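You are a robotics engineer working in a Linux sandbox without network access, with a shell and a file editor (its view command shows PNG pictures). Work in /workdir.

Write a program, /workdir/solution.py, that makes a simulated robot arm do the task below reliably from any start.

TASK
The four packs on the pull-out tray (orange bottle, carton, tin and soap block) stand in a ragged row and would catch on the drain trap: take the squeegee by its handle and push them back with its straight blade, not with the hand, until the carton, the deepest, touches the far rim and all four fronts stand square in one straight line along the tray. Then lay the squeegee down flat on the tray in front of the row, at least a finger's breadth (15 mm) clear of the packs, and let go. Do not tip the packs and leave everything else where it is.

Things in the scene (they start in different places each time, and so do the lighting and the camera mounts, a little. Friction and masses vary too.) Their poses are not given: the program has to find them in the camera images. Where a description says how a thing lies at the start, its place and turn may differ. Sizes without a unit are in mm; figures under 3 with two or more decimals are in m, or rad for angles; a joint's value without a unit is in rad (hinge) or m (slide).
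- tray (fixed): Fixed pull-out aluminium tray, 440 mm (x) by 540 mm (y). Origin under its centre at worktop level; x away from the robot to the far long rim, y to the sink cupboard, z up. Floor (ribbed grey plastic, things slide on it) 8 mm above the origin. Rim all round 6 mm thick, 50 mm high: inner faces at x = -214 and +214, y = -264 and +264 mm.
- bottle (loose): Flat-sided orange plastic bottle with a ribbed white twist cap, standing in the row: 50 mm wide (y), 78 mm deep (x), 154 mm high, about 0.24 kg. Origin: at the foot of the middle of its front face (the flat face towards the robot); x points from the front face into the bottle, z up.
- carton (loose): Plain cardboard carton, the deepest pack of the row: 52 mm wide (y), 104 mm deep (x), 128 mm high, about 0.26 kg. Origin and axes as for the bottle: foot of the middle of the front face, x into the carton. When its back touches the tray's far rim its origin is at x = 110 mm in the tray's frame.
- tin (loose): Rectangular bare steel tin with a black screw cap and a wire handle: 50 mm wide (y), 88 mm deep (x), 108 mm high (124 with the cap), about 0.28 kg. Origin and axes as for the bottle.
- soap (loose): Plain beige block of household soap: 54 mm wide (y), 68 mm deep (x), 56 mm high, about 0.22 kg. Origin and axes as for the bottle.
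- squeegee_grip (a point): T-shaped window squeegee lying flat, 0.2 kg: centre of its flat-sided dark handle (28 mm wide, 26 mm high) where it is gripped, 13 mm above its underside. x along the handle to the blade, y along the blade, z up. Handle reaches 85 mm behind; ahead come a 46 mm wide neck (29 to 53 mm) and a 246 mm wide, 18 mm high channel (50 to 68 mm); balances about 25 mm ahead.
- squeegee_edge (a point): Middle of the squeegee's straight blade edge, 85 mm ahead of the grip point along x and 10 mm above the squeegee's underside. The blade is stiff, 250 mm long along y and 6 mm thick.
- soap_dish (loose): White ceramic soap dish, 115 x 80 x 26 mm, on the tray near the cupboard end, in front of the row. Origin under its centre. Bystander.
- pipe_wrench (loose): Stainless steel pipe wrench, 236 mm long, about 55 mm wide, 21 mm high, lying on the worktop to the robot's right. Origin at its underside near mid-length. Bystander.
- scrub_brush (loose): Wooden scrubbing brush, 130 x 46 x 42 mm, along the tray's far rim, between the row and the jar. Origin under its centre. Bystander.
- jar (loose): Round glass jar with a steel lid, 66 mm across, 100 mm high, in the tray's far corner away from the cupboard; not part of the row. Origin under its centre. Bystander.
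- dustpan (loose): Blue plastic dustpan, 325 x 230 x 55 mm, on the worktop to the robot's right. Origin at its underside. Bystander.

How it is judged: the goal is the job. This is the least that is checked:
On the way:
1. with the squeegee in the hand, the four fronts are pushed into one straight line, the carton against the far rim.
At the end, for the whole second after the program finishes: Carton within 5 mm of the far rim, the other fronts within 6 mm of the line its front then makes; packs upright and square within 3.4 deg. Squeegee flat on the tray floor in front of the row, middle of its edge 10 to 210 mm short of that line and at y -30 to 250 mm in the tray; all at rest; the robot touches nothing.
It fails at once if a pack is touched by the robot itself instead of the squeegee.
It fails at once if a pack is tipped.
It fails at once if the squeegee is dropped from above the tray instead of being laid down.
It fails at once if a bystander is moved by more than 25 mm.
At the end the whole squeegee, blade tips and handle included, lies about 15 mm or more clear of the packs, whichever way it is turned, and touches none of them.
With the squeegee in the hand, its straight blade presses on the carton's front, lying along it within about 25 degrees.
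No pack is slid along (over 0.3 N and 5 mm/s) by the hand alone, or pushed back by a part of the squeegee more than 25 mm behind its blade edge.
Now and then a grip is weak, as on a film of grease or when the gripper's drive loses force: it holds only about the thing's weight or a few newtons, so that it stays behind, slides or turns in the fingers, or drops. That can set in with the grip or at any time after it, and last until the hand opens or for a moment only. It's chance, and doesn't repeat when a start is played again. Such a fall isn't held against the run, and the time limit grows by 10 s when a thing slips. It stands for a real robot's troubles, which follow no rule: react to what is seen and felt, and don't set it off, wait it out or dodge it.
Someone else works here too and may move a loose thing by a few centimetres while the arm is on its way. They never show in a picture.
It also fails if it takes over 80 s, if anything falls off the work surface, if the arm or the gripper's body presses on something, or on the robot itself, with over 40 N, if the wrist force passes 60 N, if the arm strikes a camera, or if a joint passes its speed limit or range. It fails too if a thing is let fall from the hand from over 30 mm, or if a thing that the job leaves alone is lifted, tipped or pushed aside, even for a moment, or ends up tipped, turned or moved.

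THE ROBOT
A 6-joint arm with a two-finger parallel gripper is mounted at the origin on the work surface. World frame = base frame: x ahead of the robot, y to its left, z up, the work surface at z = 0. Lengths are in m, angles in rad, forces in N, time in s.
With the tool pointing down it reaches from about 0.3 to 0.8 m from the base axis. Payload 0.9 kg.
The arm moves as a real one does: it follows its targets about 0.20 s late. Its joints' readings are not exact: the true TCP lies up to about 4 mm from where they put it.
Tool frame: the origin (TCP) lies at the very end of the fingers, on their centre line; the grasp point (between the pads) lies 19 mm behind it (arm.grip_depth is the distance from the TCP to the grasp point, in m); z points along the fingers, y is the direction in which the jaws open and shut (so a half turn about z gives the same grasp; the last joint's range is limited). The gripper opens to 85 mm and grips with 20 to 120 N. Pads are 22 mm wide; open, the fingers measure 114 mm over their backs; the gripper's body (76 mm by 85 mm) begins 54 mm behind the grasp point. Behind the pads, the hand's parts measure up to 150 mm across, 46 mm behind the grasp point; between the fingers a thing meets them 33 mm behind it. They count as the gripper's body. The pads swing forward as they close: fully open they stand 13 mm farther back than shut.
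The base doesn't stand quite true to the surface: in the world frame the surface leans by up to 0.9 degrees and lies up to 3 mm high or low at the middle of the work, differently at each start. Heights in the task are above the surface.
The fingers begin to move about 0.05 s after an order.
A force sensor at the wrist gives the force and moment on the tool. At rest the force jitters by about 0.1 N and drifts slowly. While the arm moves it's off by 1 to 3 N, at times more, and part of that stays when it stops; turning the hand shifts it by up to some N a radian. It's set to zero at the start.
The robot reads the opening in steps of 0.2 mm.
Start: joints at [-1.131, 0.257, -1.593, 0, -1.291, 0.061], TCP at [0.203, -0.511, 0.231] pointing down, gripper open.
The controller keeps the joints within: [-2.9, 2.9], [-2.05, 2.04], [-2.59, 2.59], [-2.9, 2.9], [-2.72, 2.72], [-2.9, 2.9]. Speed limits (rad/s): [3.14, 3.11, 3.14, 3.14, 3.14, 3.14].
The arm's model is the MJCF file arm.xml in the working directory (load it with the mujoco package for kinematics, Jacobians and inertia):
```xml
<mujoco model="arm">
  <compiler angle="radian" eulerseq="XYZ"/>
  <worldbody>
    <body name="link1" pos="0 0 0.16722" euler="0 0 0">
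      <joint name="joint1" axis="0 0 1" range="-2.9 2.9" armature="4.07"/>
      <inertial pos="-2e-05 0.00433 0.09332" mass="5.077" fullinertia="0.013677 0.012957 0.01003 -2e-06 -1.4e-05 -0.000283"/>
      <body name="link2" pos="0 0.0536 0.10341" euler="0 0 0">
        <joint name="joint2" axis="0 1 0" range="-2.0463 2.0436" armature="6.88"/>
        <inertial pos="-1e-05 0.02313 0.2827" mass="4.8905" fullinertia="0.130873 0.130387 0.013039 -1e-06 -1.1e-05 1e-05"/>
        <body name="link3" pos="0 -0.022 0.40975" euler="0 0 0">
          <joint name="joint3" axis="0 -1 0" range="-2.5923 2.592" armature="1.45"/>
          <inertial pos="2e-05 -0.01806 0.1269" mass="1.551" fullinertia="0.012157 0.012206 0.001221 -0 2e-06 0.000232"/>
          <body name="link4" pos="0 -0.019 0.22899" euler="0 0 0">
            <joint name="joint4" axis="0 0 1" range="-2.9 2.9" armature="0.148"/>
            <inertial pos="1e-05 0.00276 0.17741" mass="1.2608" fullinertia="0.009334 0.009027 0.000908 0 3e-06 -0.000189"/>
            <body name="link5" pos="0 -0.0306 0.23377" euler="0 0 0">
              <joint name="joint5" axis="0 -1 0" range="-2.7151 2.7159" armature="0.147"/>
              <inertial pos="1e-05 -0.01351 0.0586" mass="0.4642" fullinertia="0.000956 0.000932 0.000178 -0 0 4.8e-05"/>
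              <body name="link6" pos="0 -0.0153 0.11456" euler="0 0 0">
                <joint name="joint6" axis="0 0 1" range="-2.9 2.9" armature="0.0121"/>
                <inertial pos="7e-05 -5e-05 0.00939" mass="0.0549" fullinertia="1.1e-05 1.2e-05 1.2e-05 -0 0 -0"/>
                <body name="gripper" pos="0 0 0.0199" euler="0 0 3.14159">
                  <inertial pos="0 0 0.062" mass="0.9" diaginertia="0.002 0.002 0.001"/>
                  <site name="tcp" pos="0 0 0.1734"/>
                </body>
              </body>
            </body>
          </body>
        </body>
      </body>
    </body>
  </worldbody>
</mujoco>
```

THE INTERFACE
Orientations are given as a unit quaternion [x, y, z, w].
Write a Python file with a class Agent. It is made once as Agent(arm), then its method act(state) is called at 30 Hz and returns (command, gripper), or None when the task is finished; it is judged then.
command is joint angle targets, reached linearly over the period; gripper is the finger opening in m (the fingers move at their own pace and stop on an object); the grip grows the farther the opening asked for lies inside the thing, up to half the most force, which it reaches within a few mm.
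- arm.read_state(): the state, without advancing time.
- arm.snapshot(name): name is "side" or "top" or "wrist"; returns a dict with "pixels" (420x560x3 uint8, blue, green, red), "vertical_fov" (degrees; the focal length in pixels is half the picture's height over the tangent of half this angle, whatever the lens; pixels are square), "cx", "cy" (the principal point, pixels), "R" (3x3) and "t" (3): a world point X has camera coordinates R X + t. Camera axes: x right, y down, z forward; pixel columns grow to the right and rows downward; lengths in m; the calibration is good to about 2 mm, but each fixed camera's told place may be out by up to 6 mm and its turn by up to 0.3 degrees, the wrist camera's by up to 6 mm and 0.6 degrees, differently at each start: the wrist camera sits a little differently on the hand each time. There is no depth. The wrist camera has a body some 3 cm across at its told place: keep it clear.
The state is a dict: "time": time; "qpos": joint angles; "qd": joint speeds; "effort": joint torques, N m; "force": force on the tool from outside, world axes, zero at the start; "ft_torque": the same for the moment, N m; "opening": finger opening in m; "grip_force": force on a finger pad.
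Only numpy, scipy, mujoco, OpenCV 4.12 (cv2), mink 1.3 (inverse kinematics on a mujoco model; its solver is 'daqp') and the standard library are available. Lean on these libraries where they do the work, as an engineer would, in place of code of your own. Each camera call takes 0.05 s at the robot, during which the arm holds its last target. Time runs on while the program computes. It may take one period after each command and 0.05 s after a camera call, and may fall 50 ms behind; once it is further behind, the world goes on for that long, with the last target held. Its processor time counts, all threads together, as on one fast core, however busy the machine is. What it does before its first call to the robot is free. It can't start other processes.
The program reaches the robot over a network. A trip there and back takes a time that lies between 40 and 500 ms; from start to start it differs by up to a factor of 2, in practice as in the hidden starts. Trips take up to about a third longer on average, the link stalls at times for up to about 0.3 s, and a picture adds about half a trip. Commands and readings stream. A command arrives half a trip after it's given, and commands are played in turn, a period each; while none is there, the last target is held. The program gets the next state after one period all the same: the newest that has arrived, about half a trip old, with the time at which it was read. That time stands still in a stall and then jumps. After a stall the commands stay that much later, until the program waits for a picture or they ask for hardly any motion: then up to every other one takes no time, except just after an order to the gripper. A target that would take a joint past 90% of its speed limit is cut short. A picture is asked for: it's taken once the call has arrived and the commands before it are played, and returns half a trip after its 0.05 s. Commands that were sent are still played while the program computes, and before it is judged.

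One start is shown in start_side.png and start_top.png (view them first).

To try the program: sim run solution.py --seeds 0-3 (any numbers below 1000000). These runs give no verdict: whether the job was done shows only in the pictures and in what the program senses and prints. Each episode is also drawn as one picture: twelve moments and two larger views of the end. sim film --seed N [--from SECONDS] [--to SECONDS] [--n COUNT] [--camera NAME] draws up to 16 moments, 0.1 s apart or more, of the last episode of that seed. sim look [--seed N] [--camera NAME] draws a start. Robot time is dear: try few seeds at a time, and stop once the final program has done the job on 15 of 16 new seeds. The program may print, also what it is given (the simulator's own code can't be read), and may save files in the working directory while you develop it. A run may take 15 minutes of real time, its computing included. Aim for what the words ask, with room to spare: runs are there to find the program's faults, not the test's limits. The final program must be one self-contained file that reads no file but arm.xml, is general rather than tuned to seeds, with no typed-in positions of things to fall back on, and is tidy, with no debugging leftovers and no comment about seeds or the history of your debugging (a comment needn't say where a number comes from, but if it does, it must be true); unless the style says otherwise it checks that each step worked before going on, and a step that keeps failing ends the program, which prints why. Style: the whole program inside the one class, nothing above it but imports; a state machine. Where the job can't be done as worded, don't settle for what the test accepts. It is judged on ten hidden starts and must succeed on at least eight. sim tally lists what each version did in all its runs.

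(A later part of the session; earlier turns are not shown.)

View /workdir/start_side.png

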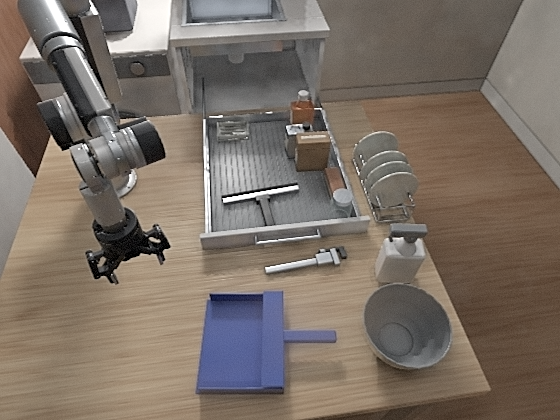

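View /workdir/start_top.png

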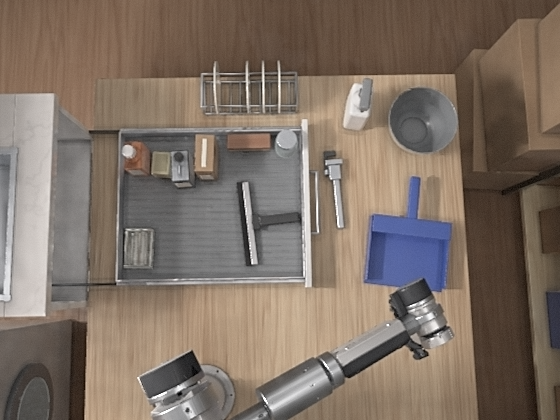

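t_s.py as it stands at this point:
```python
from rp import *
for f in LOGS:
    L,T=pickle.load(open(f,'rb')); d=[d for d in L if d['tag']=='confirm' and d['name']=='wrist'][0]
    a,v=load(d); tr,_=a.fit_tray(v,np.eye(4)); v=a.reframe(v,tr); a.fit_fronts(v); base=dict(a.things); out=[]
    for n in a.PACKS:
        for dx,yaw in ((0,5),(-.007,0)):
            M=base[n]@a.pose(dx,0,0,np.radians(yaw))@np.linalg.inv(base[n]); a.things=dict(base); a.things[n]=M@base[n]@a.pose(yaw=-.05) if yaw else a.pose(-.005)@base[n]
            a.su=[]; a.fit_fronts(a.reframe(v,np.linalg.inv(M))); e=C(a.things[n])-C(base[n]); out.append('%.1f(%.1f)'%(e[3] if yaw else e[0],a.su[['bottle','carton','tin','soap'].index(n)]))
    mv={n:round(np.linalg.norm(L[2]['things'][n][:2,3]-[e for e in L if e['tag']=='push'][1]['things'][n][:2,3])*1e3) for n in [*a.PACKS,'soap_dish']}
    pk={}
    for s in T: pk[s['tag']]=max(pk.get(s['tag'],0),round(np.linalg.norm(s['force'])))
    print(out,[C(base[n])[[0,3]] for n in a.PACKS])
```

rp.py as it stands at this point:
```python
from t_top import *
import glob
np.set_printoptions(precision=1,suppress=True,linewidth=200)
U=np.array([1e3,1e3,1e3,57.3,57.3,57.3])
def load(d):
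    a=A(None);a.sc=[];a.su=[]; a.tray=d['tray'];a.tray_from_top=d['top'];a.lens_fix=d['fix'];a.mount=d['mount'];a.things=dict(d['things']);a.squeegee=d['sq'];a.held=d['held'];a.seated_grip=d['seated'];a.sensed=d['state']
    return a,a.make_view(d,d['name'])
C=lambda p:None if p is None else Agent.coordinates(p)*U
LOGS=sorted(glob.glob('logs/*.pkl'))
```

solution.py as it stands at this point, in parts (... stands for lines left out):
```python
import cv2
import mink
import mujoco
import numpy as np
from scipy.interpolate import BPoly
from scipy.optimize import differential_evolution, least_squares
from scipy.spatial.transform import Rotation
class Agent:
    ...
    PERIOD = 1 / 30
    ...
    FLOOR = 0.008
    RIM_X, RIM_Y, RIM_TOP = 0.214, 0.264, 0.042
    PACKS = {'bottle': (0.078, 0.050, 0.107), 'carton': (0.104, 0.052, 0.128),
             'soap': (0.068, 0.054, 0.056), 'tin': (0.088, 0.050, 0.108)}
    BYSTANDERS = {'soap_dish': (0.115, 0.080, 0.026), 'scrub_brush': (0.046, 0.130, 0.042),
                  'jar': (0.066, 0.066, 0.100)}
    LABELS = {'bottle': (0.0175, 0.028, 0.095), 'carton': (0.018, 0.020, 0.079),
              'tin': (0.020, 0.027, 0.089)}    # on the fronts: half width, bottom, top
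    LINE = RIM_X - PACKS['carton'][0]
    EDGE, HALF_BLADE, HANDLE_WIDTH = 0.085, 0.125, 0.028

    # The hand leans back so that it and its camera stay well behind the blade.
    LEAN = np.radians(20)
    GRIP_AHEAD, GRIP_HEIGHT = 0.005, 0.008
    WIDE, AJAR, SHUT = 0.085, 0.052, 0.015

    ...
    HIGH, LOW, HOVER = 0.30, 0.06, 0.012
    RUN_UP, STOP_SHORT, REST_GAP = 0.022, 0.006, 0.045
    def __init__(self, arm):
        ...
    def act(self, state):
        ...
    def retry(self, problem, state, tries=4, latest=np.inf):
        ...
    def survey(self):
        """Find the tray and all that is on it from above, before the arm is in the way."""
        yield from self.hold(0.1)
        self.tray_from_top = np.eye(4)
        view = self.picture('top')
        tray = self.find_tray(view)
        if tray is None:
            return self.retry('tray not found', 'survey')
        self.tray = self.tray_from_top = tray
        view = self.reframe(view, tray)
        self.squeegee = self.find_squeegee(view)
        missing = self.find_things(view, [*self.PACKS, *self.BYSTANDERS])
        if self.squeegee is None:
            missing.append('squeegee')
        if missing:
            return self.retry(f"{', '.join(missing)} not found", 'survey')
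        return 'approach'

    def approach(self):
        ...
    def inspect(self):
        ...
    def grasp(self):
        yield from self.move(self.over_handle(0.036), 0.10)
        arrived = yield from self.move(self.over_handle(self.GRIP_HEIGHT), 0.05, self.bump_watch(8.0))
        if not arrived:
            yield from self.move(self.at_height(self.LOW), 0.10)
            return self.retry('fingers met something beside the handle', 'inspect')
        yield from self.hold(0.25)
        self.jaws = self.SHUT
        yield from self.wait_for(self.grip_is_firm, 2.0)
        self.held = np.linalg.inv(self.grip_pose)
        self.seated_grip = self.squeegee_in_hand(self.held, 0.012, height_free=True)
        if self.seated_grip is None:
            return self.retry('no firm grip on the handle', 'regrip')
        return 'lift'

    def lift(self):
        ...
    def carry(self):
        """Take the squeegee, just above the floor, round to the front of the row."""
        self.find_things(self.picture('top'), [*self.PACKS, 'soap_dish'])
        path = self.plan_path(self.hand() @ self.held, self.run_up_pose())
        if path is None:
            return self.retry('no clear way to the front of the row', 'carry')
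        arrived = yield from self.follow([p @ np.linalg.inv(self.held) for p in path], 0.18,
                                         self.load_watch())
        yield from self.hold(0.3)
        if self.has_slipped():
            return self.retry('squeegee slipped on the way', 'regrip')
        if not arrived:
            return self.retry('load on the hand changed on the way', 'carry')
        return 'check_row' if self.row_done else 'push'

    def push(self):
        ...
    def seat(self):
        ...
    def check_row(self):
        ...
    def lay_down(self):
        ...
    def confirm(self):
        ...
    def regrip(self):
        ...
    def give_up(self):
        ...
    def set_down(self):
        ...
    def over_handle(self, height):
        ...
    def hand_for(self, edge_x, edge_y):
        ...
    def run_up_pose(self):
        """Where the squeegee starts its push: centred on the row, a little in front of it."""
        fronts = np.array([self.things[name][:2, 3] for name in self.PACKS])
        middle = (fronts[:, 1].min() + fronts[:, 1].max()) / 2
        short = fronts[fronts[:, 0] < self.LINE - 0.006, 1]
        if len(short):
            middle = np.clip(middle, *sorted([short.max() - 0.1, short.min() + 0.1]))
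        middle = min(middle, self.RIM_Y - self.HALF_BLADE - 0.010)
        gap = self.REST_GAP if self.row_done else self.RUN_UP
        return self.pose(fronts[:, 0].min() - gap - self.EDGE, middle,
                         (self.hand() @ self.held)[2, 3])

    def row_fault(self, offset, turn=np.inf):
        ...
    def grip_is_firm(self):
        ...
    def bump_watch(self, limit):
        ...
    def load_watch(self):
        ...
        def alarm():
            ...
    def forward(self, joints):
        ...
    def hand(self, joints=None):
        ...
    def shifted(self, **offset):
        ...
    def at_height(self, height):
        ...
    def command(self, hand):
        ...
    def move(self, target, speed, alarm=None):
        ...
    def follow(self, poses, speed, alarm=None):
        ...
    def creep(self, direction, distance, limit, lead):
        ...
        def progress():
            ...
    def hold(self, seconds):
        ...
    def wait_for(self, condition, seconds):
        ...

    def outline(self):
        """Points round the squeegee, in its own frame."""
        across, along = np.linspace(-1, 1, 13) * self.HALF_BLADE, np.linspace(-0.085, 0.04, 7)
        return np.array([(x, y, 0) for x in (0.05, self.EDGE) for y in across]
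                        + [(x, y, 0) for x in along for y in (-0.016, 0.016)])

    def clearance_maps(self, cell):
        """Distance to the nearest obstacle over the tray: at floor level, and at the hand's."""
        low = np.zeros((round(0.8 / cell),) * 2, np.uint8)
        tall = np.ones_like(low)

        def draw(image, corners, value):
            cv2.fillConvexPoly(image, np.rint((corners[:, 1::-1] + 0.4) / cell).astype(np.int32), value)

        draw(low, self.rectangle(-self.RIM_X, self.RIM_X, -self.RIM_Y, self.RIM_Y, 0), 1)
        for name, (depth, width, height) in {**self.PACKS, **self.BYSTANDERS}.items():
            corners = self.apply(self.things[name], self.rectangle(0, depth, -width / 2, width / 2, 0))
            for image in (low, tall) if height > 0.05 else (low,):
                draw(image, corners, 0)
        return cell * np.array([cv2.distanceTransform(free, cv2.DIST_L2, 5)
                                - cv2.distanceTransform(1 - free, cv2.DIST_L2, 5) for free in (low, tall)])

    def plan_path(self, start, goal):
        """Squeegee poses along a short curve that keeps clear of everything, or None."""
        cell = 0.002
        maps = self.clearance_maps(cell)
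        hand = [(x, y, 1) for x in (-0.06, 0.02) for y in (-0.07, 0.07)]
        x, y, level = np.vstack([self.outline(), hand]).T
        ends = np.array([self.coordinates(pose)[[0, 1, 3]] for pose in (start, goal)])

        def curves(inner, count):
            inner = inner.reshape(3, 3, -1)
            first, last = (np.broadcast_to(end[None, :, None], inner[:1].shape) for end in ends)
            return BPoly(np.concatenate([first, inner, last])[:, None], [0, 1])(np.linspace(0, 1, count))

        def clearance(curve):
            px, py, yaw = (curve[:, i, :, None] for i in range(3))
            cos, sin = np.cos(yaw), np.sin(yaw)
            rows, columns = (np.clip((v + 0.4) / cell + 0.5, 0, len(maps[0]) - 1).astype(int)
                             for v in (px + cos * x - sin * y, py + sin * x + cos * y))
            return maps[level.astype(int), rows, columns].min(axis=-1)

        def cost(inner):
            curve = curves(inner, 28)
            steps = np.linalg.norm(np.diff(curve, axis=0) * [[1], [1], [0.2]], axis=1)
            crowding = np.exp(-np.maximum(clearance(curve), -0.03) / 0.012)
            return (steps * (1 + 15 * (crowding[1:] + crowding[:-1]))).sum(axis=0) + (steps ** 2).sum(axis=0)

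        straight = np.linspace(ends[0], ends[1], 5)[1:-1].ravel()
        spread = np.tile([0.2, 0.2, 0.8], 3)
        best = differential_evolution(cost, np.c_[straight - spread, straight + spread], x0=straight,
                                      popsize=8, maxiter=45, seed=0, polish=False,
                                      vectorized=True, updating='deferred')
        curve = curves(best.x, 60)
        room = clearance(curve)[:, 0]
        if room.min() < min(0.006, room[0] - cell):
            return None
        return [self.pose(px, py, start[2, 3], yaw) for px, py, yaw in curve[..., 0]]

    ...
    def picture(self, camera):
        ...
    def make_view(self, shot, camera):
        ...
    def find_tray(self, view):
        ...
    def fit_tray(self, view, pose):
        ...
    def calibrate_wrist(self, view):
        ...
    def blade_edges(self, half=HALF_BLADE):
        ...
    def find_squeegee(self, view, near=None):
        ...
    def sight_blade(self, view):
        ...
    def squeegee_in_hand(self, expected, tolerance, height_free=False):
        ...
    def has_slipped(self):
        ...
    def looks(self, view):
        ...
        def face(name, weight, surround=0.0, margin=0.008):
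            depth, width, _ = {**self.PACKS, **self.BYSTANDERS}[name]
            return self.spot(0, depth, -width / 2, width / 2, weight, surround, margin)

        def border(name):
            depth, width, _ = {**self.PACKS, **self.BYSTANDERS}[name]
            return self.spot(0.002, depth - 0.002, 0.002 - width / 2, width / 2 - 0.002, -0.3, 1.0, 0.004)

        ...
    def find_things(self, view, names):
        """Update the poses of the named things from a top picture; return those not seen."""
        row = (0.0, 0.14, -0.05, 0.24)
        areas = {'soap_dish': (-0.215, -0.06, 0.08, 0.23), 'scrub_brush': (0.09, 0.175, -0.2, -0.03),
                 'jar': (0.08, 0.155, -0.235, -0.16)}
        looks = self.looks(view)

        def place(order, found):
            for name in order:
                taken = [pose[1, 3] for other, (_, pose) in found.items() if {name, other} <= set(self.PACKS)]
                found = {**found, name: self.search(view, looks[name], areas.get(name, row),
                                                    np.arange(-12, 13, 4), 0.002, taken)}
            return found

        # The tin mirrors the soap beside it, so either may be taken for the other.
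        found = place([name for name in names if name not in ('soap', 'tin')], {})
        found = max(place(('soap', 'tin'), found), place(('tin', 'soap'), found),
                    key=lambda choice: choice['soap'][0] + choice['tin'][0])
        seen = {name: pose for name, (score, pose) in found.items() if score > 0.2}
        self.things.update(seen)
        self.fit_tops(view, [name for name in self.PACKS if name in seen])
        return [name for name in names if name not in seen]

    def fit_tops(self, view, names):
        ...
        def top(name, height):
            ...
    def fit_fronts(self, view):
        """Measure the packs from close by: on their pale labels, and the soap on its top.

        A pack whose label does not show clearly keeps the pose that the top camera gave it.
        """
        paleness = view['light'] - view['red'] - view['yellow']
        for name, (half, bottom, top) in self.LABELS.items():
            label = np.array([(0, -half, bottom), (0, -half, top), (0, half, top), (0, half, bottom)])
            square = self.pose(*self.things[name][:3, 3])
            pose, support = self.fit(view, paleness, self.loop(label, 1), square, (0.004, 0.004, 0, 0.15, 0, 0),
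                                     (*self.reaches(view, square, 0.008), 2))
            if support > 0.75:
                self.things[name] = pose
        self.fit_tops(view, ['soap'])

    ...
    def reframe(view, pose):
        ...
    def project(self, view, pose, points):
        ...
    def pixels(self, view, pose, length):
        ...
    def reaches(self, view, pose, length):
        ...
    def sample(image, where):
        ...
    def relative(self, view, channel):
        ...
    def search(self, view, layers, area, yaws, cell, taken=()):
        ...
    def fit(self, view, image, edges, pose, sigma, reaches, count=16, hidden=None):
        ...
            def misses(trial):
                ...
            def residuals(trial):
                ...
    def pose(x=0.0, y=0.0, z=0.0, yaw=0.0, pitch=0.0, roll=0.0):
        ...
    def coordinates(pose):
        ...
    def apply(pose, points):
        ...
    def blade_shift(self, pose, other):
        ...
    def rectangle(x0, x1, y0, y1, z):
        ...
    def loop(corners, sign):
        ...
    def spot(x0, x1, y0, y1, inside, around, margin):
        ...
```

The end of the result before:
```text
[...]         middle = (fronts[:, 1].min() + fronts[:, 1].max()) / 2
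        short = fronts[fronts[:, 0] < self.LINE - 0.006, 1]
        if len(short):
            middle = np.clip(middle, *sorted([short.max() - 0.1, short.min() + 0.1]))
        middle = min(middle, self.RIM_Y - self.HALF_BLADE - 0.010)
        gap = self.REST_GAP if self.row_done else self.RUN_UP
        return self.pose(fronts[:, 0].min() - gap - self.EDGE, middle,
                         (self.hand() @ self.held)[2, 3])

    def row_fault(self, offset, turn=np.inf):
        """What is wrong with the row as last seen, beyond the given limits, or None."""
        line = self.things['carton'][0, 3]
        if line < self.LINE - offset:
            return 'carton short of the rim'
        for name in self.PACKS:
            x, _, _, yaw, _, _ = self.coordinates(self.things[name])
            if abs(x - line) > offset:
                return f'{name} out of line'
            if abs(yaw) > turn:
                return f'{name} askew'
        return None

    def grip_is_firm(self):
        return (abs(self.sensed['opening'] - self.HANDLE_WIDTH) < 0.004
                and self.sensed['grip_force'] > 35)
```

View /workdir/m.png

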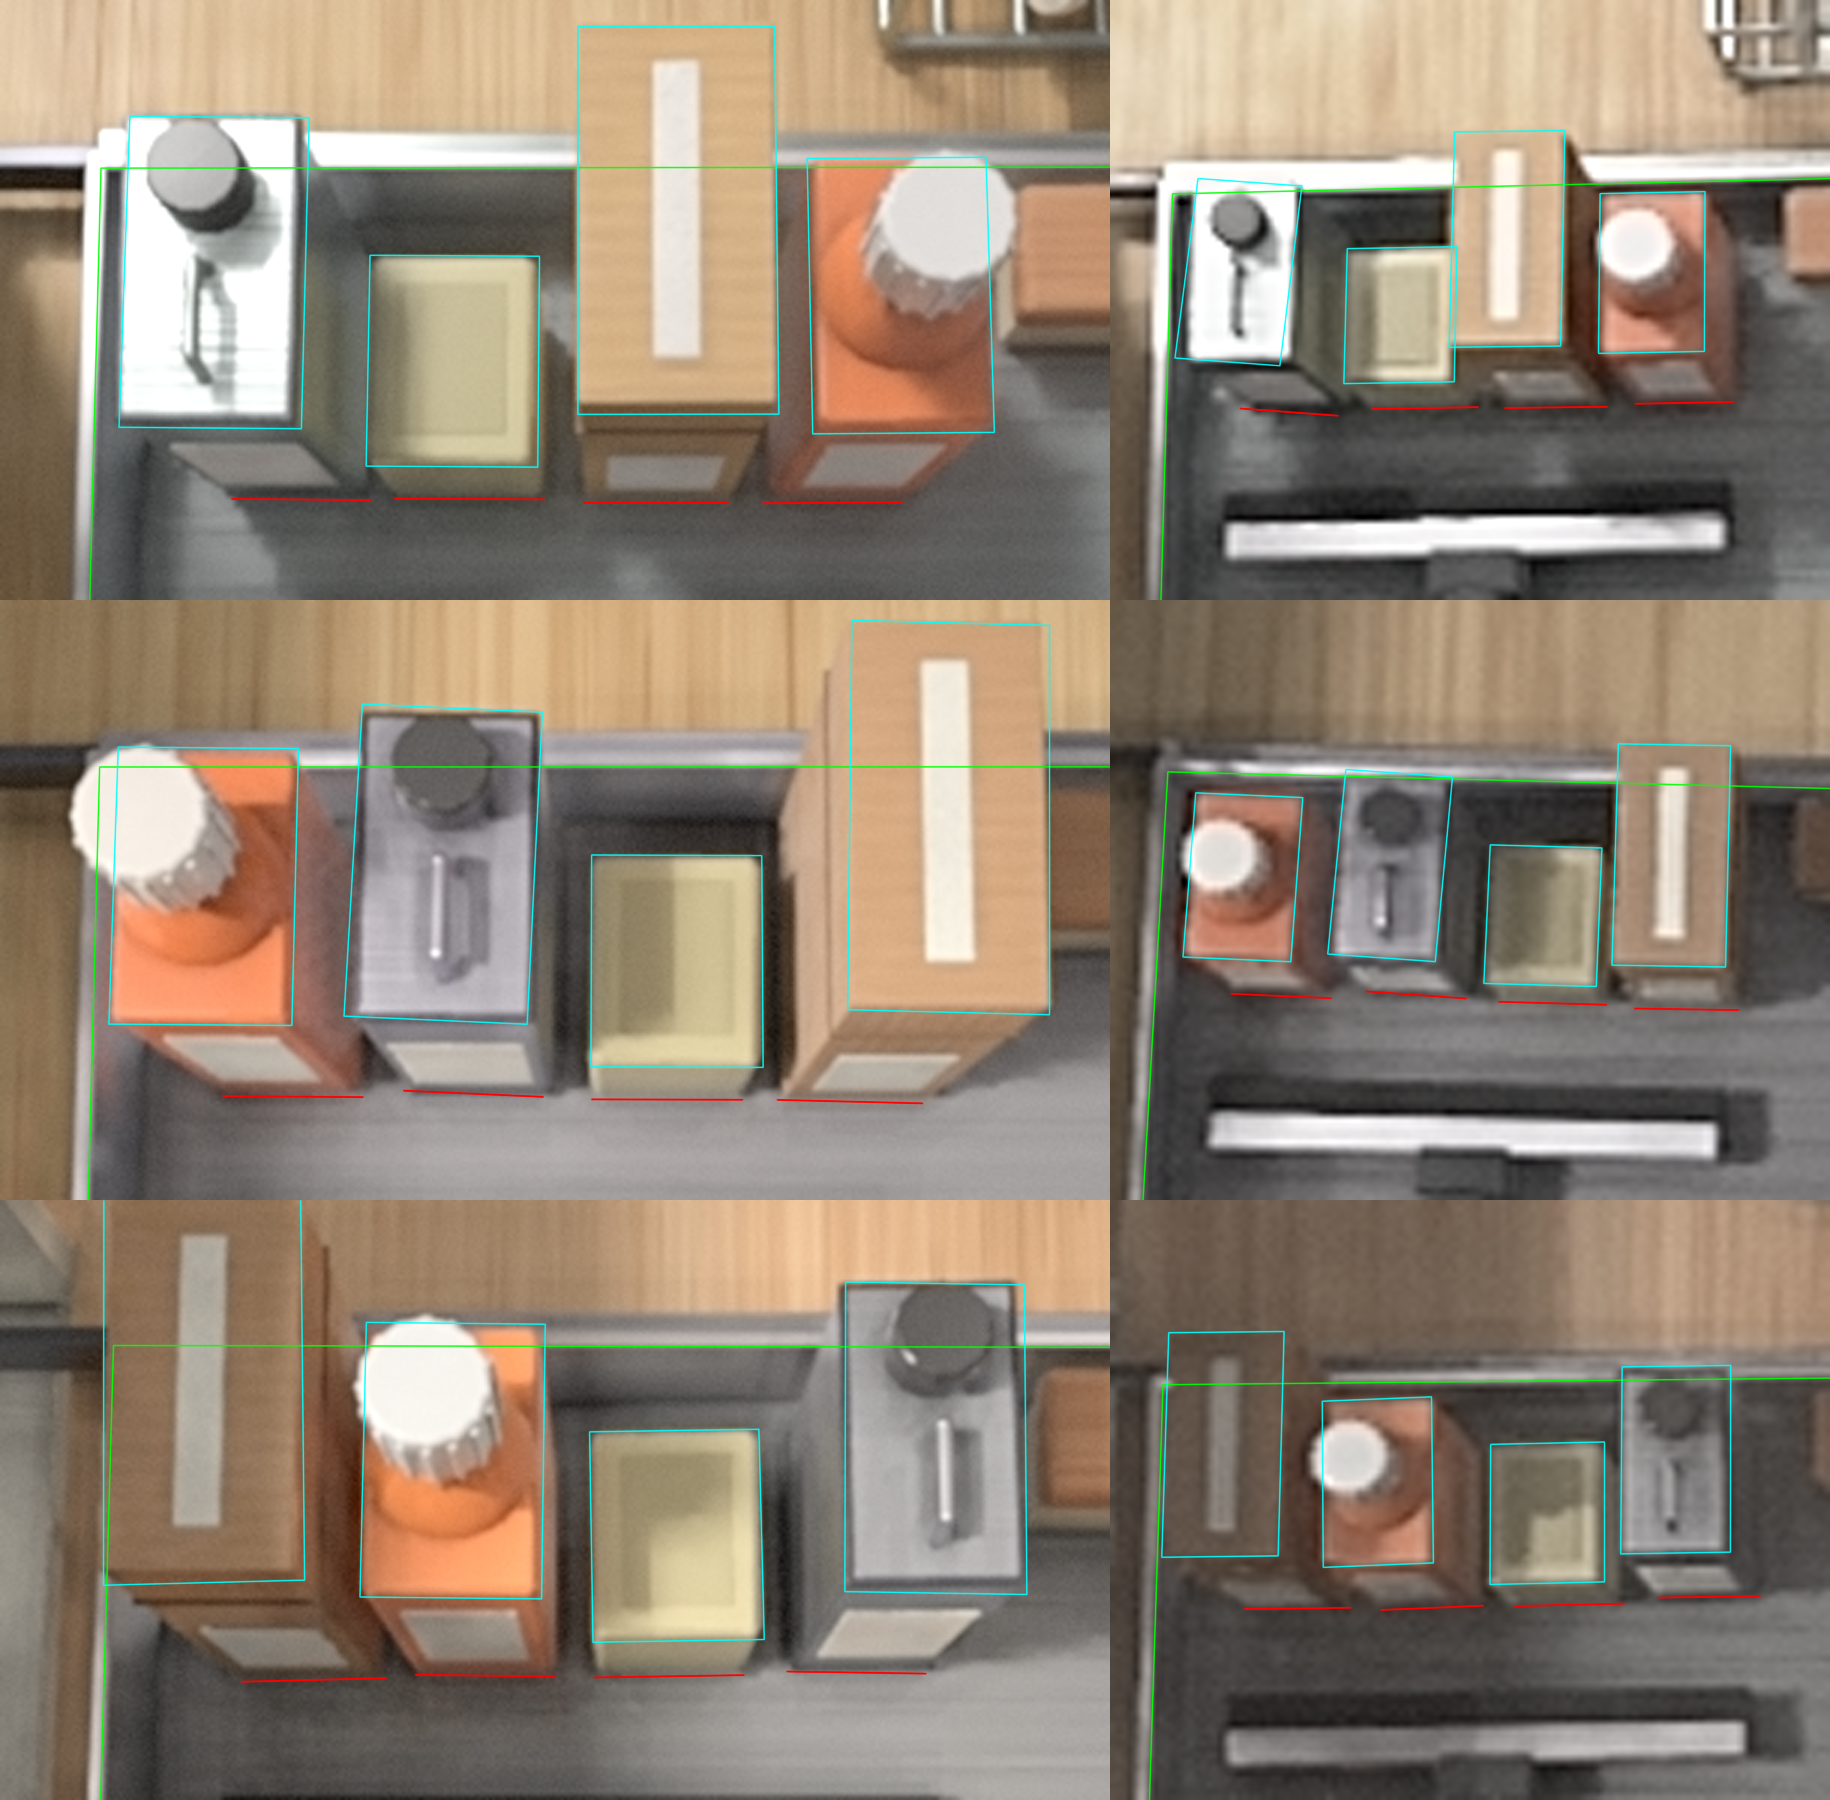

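```bash
cd /workdir; python3 - <<'E'
s=open('solution.py').read()
def R(a,b):
    global s
    assert a in s,a
    s=s.replace(a,b)
R("""        self.find_things(self.picture('top'), [*self.PACKS, 'soap_dish'])
""","""        dish_in_view = self.hand()[1, 3] < -0.08
        self.find_things(self.picture('top'), [*self.PACKS, 'soap_dish'] if dish_in_view else self.PACKS)
""")
R('''centred on the row, a little in front of it."""''','''centred on the row, between it and the soap dish."""''')
R("""        gap = self.REST_GAP if self.row_done else self.RUN_UP
        return self.pose(fronts[:, 0].min() - gap - self.EDGE, middle,
                         (self.hand() @ self.held)[2, 3])
""","""        front, dish = fronts[:, 0].min(), self.footprint('soap_dish')[:, 0].max()
        gap = np.clip((front - dish - self.HEAD_DEPTH) / 2, 0.010, self.REST_GAP)
        return self.pose(front - gap - self.EDGE, middle, (self.hand() @ self.held)[2, 3])
""")
R("EDGE, HALF_BLADE, HANDLE_WIDTH = 0.085, 0.125, 0.028","EDGE, HALF_BLADE, HEAD_DEPTH, HANDLE_WIDTH = 0.085, 0.125, 0.035, 0.028")
s=s.replace("RUN_UP","BACK_OFF")
R("    BACK_OFF, STOP_SHORT, REST_GAP","\n    # Along the push: the retreat from the packs, the slow last part, the gap left at the end.\n    BACK_OFF, STOP_SHORT, REST_GAP")
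R("""        for name, (depth, width, height) in {**self.PACKS, **self.BYSTANDERS}.items():
            corners = self.apply(self.things[name], self.rectangle(0, depth, -width / 2, width / 2, 0))
            for image in (low, tall) if height > 0.05 else (low,):
                draw(image, corners, 0)
""","""        for name, (_, _, height) in self.SIZES.items():
            for image in (low, tall) if height > 0.05 else (low,):
                draw(image, self.footprint(name), 0)
""")
s=s.replace("{**self.PACKS, **self.BYSTANDERS}[name]","self.SIZES[name]")
R("    LABELS = ","    SIZES = {**PACKS, **BYSTANDERS}\n    LABELS = ")
R("""    def clearance_maps(self""","""    def footprint(self, name):
        depth, width, _ = self.SIZES[name]
        return self.apply(self.things[name], self.rectangle(0, depth, -width / 2, width / 2, 0))

    def clearance_maps(self""")
R("""        hand = [(x, y, 1) for x in (-0.06, 0.02) for y in (-0.07, 0.07)]
        x, y, level = np.vstack([self.outline(), hand]).T
""","""        fingers = [(self.GRIP_AHEAD, y, 0) for y in (-0.03, 0.03)]
        hand = [(x, y, 1) for x in (-0.06, 0.02) for y in (-0.07, 0.07)]
        x, y, level = np.vstack([self.outline(), fingers, hand]).T
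""")
R("paleness = view['light'] - view['red'] - view['yellow']","paleness = view['light'] - np.hypot(view['red'], view['yellow'])")
R("[*self.PACKS, *self.BYSTANDERS])","self.SIZES)")
R("""        row = (0.0, 0.14, -0.05, 0.24)
""","""        # The part of the tray that is searched for each thing: x from, to, y from, to.
        row = (0.0, 0.14, -0.05, 0.24)
""")
R("""        yield from self.move(self.over_handle(0.036), 0.10)
""","""        \"\"\"Straddle the handle, slowly for the last part, close, and note how it sits in the hand.\"\"\"
        yield from self.move(self.over_handle(0.036), 0.10)
""")
open('solution.py','w').write(s)
E
export OMP_NUM_THREADS=1 OPENBLAS_NUM_THREADS=1; python3 t_s.py; python3 - <<'E'
from rp import *
for f in LOGS:
    L,T=pickle.load(open(f,'rb'))
    for d in L:
        if d['tag']=='carry' and d['name']=='top':
            a,v=load(d); a.find_things(v,[*a.PACKS,'soap_dish']); print(f[-7:],C(a.hand(d['state']['qpos']))[:2],C(L[2]['things']['soap_dish'])[:2],C(a.things['soap_dish'])[:2],a.sc[2])
E
python3 t_top.py 1 36 | grep plan | awk '{print $NF}' | tr '\n' ' '; python3 -m pyflakes solution.py 2>/dev/null; awk 'length>115' solution.py
```

```text
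['4.9(1.0)', '-7.0(1.0)', '4.7(1.0)', '-6.9(1.0)', '4.7(1.0)', '-7.0(1.0)', '4.8(1.0)', '-7.0(1.0)'] [array([109.8,   0.4]), array([108.6,   0.8]), array([110.8,   0.2]), array([109.6,  -0.4])]
['4.9(1.0)', '-7.0(1.0)', '4.8(1.0)', '-7.0(1.0)', '4.7(0.9)', '-6.9(1.0)', '4.5(0.9)', '-7.0(0.9)'] [array([110.6,   1. ]), array([110.6,   0.4]), array([110.1,  -0.3]), array([110.2,   1.2])]
['4.9(1.0)', '-6.9(1.0)', '4.3(1.0)', '-6.9(1.0)', '4.0(0.8)', '-7.0(0.8)', '4.9(1.0)', '-7.0(1.0)'] [array([111.6,   0.3]), array([110.9,  -1.8]), array([110.5,   0.8]), array([110.6,  -1. ])]
['4.9(1.0)', '-7.0(1.0)', '4.9(1.0)', '-7.0(1.0)', '4.6(1.0)', '-7.0(1.0)', '4.7(1.0)', '-7.0(1.0)'] [array([109.6,  -0.1]), array([109.2,  -1.4]), array([110.3,  -0.1]), array([109.1,   2.2])]
['4.7(1.0)', '-7.0(1.0)', '4.5(1.0)', '-7.0(1.0)', '3.6(0.8)', '-7.0(0.8)', '4.9(1.0)', '-7.0(1.0)'] [array([109.6,  -1. ]), array([110.2,  -1.7]), array([110.5,   0.5]), array([110.2,   0.5])]
['4.9(1.0)', '-7.0(1.0)', '3.2(1.0)', '-7.0(1.0)', '2.0(0.6)', '-6.9(0.5)', '4.6(1.0)', '-7.1(1.0)'] [array([109.2,   0.4]), array([109.3,  -0.1]), array([110.4,   3.9]), array([110.8,  -0.5])]
['4.7(1.0)', '-7.0(1.0)', '4.8(1.0)', '-7.1(1.0)', '4.5(1.0)', '-7.0(1.0)', '4.8(1.0)', '-7.1(1.0)'] [array([111.9,  -0.7]), array([110.3,   1.5]), array([111.8,   1. ]), array([113.2,  -0.9])]
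['4.9(1.0)', '-7.0(1.0)', '4.8(1.0)', '-7.0(1.0)', '4.5(1.0)', '-6.9(1.0)', '2.1(0.7)', '-5.0(0.7)'] [array([111.9,  -0.5]), array([110. ,  -1.4]), array([110.8,  -0.2]), array([113. ,  -2.6])]
['4.4(1.0)', '-7.0(1.0)', '4.9(1.0)', '-7.0(1.0)', '4.8(1.0)', '-7.0(1.0)', '4.9(1.0)', '-7.0(1.0)'] [array([111.4,   1.1]), array([110.9,  -1.8]), array([111.6,  -0.5]), array([111.6,   0.2])]
518.pkl [ -14.4 -151.8] [-180.2  211.9] [-180.2  211.9] 1.59
518.pkl [-65.4  58.4] [-180.2  211.9] [-179.  206.] 1.42
944.pkl [  -6.8 -155.6] [-193.  212.] [-193.  212.] 1.77
773.pkl [ -29.9 -156.1] [-187.  208.] [-187.  208.] 1.52
773.pkl [-14.5 108.7] [-187.  208.] [-187.4  229.5] 1.25
245.pkl [ -26.  -163.9] [-187.  210.] [-185.  210.] 1.56
600.pkl [  -3.  -150.9] [-189.  214.] [-187.  216.] 1.57
251.pkl [ -59.2 -157.7] [-183.  212.] [-183.  212.] 1.58
251.pkl [-18.4 110.9] [-183.  212.] [-65.6 151.8] 1.16
262.pkl [ -50.4 -157.4] [-187.  208.] [-187.  208.] 1.4
262.pkl [-65.2 -51.4] [-187.  208.] [-187.  208.] 1.39
256.pkl [  10.  -162.9] [-184.   209.7] [-183.  212.] 1.65
256.pkl [ -9.4 108.9] [-184.   209.7] [-182.   213.5] 1.3
300.pkl [  13.8 -161.2] [-185.  208.] [-185.  208.] 1.49
16 24 16 16 22 16 24 12 24 14 20 14 24 14 20 14 10 10 18 18 16 22 8 20 20 10 18 20 24 22 10 10 14 20 12 12
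```

```bash
cd /workdir; md5sum solution.py; sim run solution.py --seeds 100-103
```

```text
5ef41a9bda1574f0cfa34782d37e2a44  solution.py
seed 100: ran (39.22 s, 2.04 s of it while the program computed)
  peaks (forces smoothed over 0.04 s; joint_speed as a share of its limit): {'wrist_N': 15.93, 'joint_speed': 0.48}
  printed:
    8.8 s: no firm grip on the handle; going to regrip
    done: row in line, squeegee 43 mm clear of it
seed 101: ran (41.88 s, 2.03 s of it while the program computed)
  peaks (forces smoothed over 0.04 s; joint_speed as a share of its limit): {'wrist_N': 19.82, 'joint_speed': 0.56}
  printed:
    9.6 s: no firm grip on the handle; going to regrip
    done: row in line, squeegee 42 mm clear of it
seed 102: ran (33.8 s, 1.77 s of it while the program computed)
  peaks (forces smoothed over 0.04 s; joint_speed as a share of its limit): {'wrist_N': 27.97, 'joint_speed': 0.63}
  printed:
    done: row in line, squeegee 43 mm clear of it
seed 103: ran (42.04 s, 1.64 s of it while the program computed)
  peaks (forces smoothed over 0.04 s; joint_speed as a share of its limit): {'wrist_N': 17.93, 'joint_speed': 0.51}
  printed:
    9.6 s: squeegee did not come up with the hand; going to regrip
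    done: row in line, squeegee 43 mm clear of it
seed 100 drawn, picture: /workdir/pics/film_17_100.png
seed 101 drawn, picture: /workdir/pics/film_17_101.png
seed 102 drawn, picture: /workdir/pics/film_17_102.png
seed 103 drawn, picture: /workdir/pics/film_17_103.png
4 run
```

View /workdir/pics/film_17_100.png

```bash
cd /workdir; cat > ends.py <<'E'
import sys,glob,cv2,numpy as np
ims=[]
for s in sys.argv[1:]:
    im=cv2.imread(sorted(glob.glob(f'pics/film_*_{s}.png'))[-1])[675:]
    im=np.hstack([im[:330,:600],cv2.resize(im[110:350,100:400] if 0 else im[100:350,690:1010],(422,330),interpolation=cv2.INTER_CUBIC)]); cv2.putText(im,s,(5,320),0,.9,(0,255,255),2); ims.append(im)
if len(ims)%2: ims.append(ims[0]*0)
cv2.imwrite('m.png',np.vstack([np.hstack(ims[i:i+2]) for i in range(0,len(ims),2)]))
E
python3 ends.py 100 101 102 103
```

View /workdir/m.png

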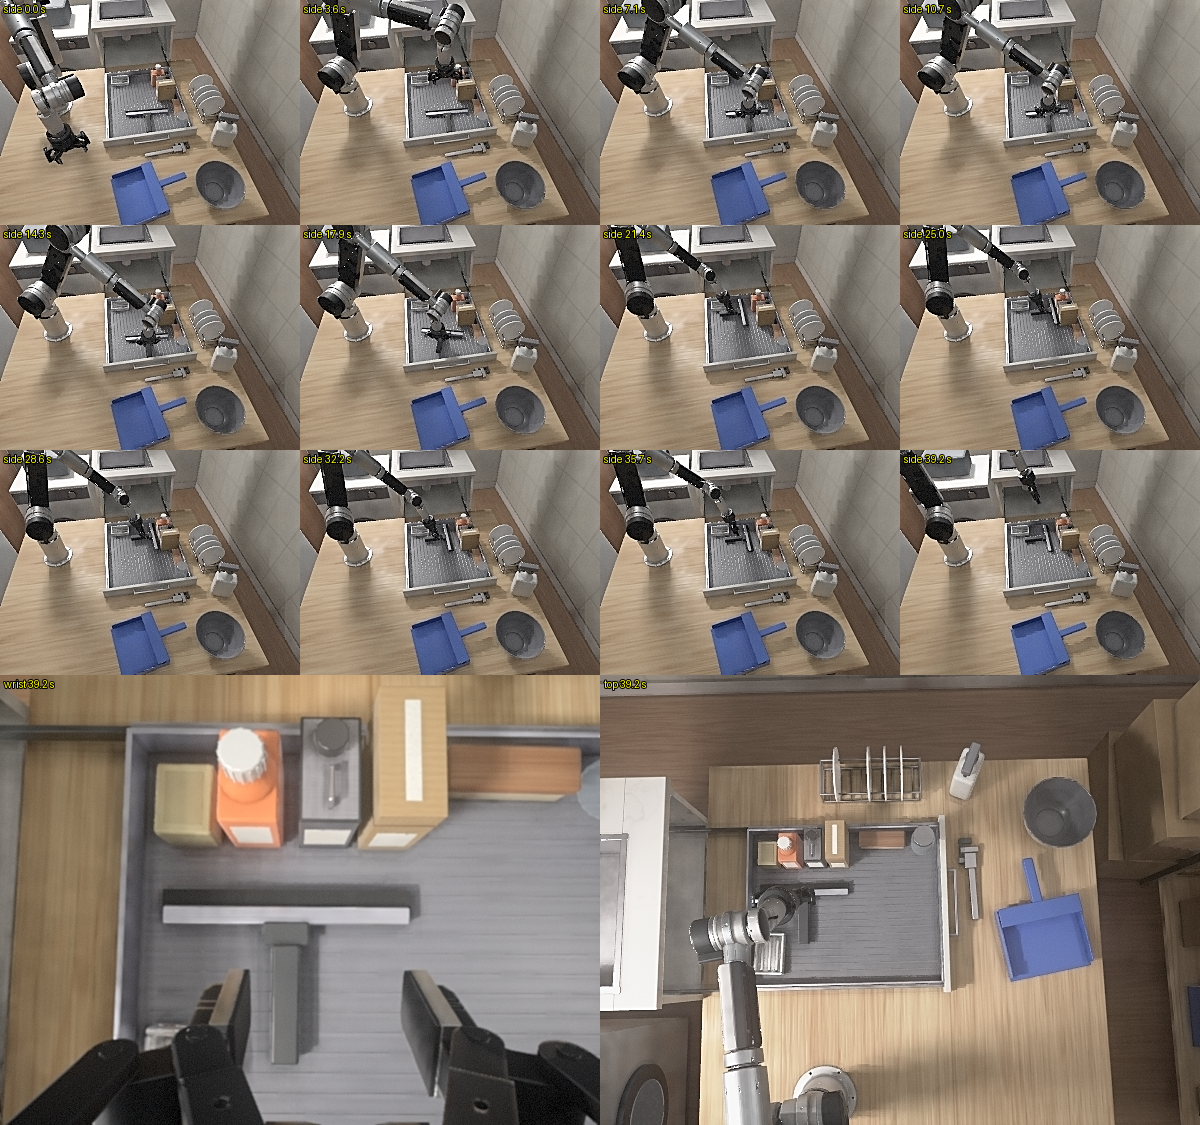

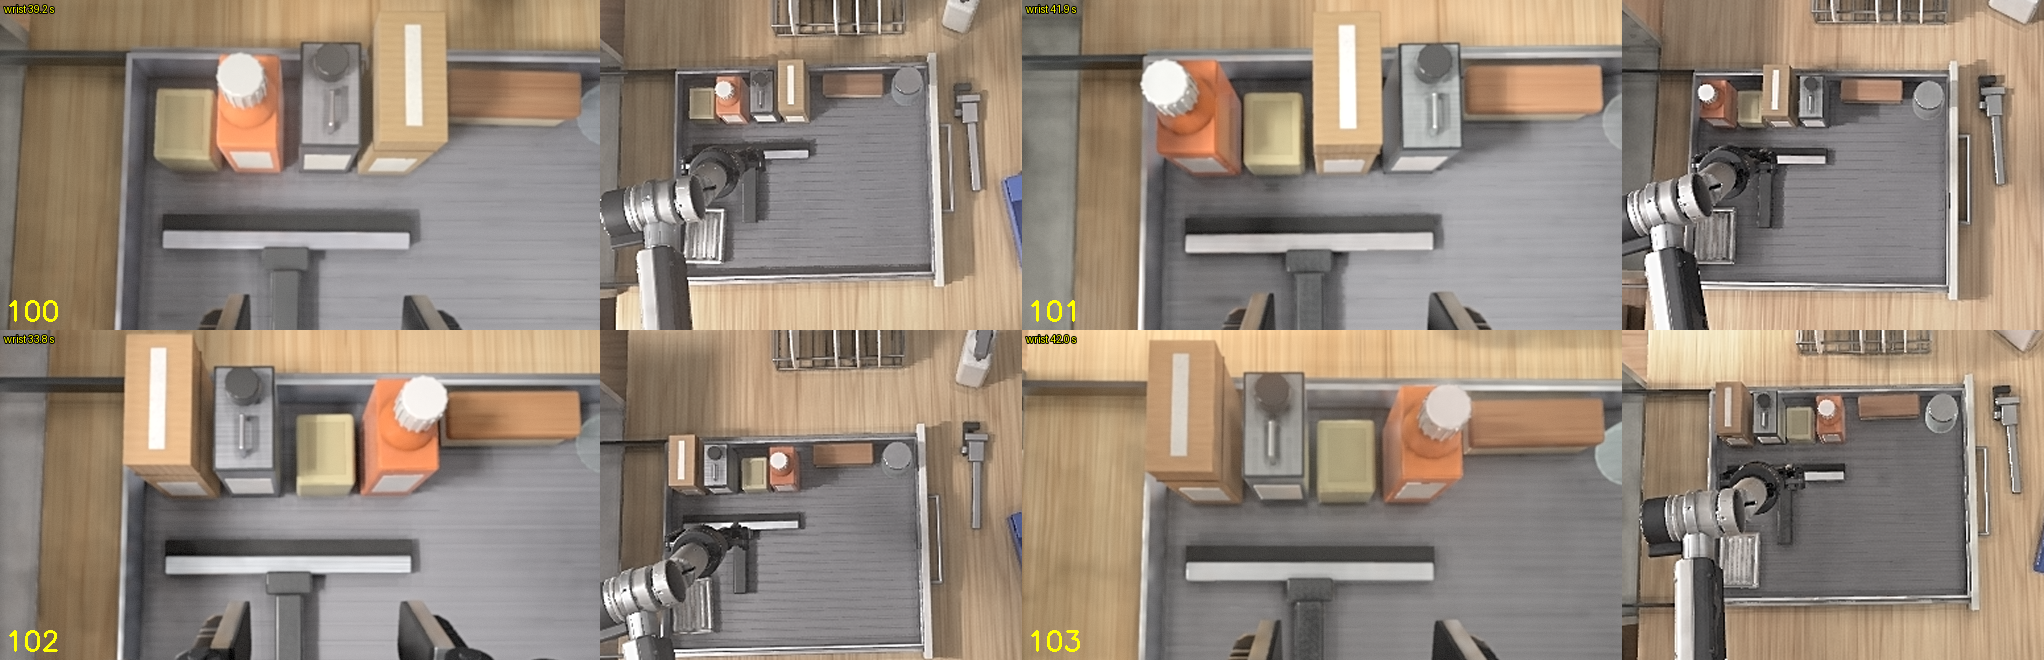

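```bash
cd /workdir; cat > stop.py <<'E'


Logged = Agent
class Agent(Logged):
    def lift(s):
        yield
        return 'done'
E
cat solution.py tail.py stop.py > dev_d.py; sim run dev_d.py --seeds 100-101
```

```text
seed 100: ran (10.16 s, 0.53 s of it while the program computed)
  peaks (forces smoothed over 0.04 s; joint_speed as a share of its limit): {'wrist_N': 15.54, 'joint_speed': 0.48}
  printed:
      sq survey [   3.6 -159.    -0.2   86.8] 1.0
      cal [ 0.6  4.7 -0.3  0.3 -0.1 -0. ] [519.2 -68.9   1.9  -0.1] [521.  -57.6   3.8   0.1] [1.0, 0.7, 0.78]
      sq approach [   3.8 -156.3   -0.4   86.6] 1.0
      sq inspect [   1.8 -157.2    0.4   86.6] 0.83
    approach@0.0 inspect@3.4 grasp@5.6 lift@8.1 done@8.6
    logs/1799223085_892.pkl
seed 101: ran (10.9 s, 0.53 s of it while the program computed)
  peaks (forces smoothed over 0.04 s; joint_speed as a share of its limit): {'wrist_N': 15.88, 'joint_speed': 0.48}
  printed:
      sq survey [   2.7 -158.7    0.5   89.7] 1.0
      cal [ 0.7  4.  -1.9 -0.3  0.1  0. ] [484.6 -19.2   0.9   0.1] [484.1 -18.1   0.8  -0.1] [1.0, 0.78, 0.83]
      sq approach [   1.6 -154.6   -0.4   89.4] 1.0
      sq inspect [   1.3 -155.5    1.3   89.5] 0.91
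      hand grasp 2.6 1.0 0.0266 58
    approach@0.0 inspect@3.4 grasp@5.8 lift@8.5 done@9.3
    logs/1799223086_917.pkl
seed 100 drawn, picture: /workdir/pics/film_19_100.png
seed 101 drawn, picture: /workdir/pics/film_19_101.png
2 run
```

```bash
cd /workdir; python3 - <<'E'
from rp import *
for f in LOGS:
    L,T=pickle.load(open(f,'rb')); print([(round(d['state']['grip_force']),round(d['state']['opening']*1e3,1)) for d in L if d['tag']=='grasp'],end=' ')
E
echo; sim run solution.py --seeds 104-107; sim run solution.py --seeds 108-111; python3 ends.py 104 105 106 107 108 109 110 111
```

View /workdir/m.png

```text
[(58, 26.6)] [(58, 26.6)] [(58, 26.6), (60, 26.8)] [(59, 26.6)] [(59, 26.6), (12, 27.8), (59, 26.6)] [(58, 26.6), (60, 26.6)] [(58, 26.6), (60, 26.8)] [(59, 26.6), (60, 26.6)] [(59, 26.6)] [(58, 26.6)] [(58, 26.6)] 
seed 104: ran (33.35 s, 1.54 s of it while the program computed)
  peaks (forces smoothed over 0.04 s; joint_speed as a share of its limit): {'wrist_N': 16.79, 'joint_speed': 0.53}
  printed:
    done: row in line, squeegee 43 mm clear of it
seed 105: ran (33.54 s, 1.72 s of it while the program computed)
  peaks (forces smoothed over 0.04 s; joint_speed as a share of its limit): {'wrist_N': 15.96, 'joint_speed': 0.5}
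  printed:
    done: row in line, squeegee 43 mm clear of it
seed 106: ran (41.33 s, 1.83 s of it while the program computed)
  peaks (forces smoothed over 0.04 s; joint_speed as a share of its limit): {'wrist_N': 17.72, 'joint_speed': 0.51}
  printed:
    9.0 s: no firm grip on the handle; going to regrip
    done: row in line, squeegee 43 mm clear of it
seed 107: ran (34.9 s, 1.52 s of it while the program computed)
  peaks (forces smoothed over 0.04 s; joint_speed as a share of its limit): {'wrist_N': 19.43, 'joint_speed': 0.55}
  printed:
    done: row in line, squeegee 42 mm clear of it
seed 104 drawn, picture: /workdir/pics/film_23_104.png
seed 105 drawn, picture: /workdir/pics/film_23_105.png
seed 106 drawn, picture: /workdir/pics/film_23_106.png
seed 107 drawn, picture: /workdir/pics/film_23_107.png
4 run
seed 108: ran (53.68 s, 2.43 s of it while the program computed)
  peaks (forces smoothed over 0.04 s; joint_speed as a share of its limit): {'wrist_N': 21.58, 'joint_speed': 0.53}
  printed:
    carton askew
    30.1 s: row not straight at the end; going to inspect
    carton askew
    giving up: row not straight at the end (2 times)
seed 109: ran (8.46 s, 0.55 s of it while the program computed)
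  peaks (forces smoothed over 0.04 s; joint_speed as a share of its limit): {'wrist_N': 0.63, 'joint_speed': 0.52}
  printed:
    3.9 s: fingers or tray rim not seen by the wrist camera; going to approach
    4.8 s: fingers or tray rim not seen by the wrist camera; going to approach
    5.7 s: fingers or tray rim not seen by the wrist camera; going to approach
    giving up: fingers or tray rim not seen by the wrist camera (4 times)
seed 110: ran (35.64 s, 1.45 s of it while the program computed)
  peaks (forces smoothed over 0.04 s; joint_speed as a share of its limit): {'wrist_N': 15.43, 'joint_speed': 0.52}
  printed:
    done: row in line, squeegee 42 mm clear of it
seed 111: ran (37.09 s, 1.41 s of it while the program computed)
  peaks (forces smoothed over 0.04 s; joint_speed as a share of its limit): {'wrist_N': 18.35, 'joint_speed': 0.48}
  printed:
    done: row in line, squeegee 43 mm clear of it
seed 108 drawn, picture: /workdir/pics/film_27_108.png
seed 109 drawn, picture: /workdir/pics/film_27_109.png
seed 110 drawn, picture: /workdir/pics/film_27_110.png
seed 111 drawn, picture: /workdir/pics/film_27_111.png
4 run
```

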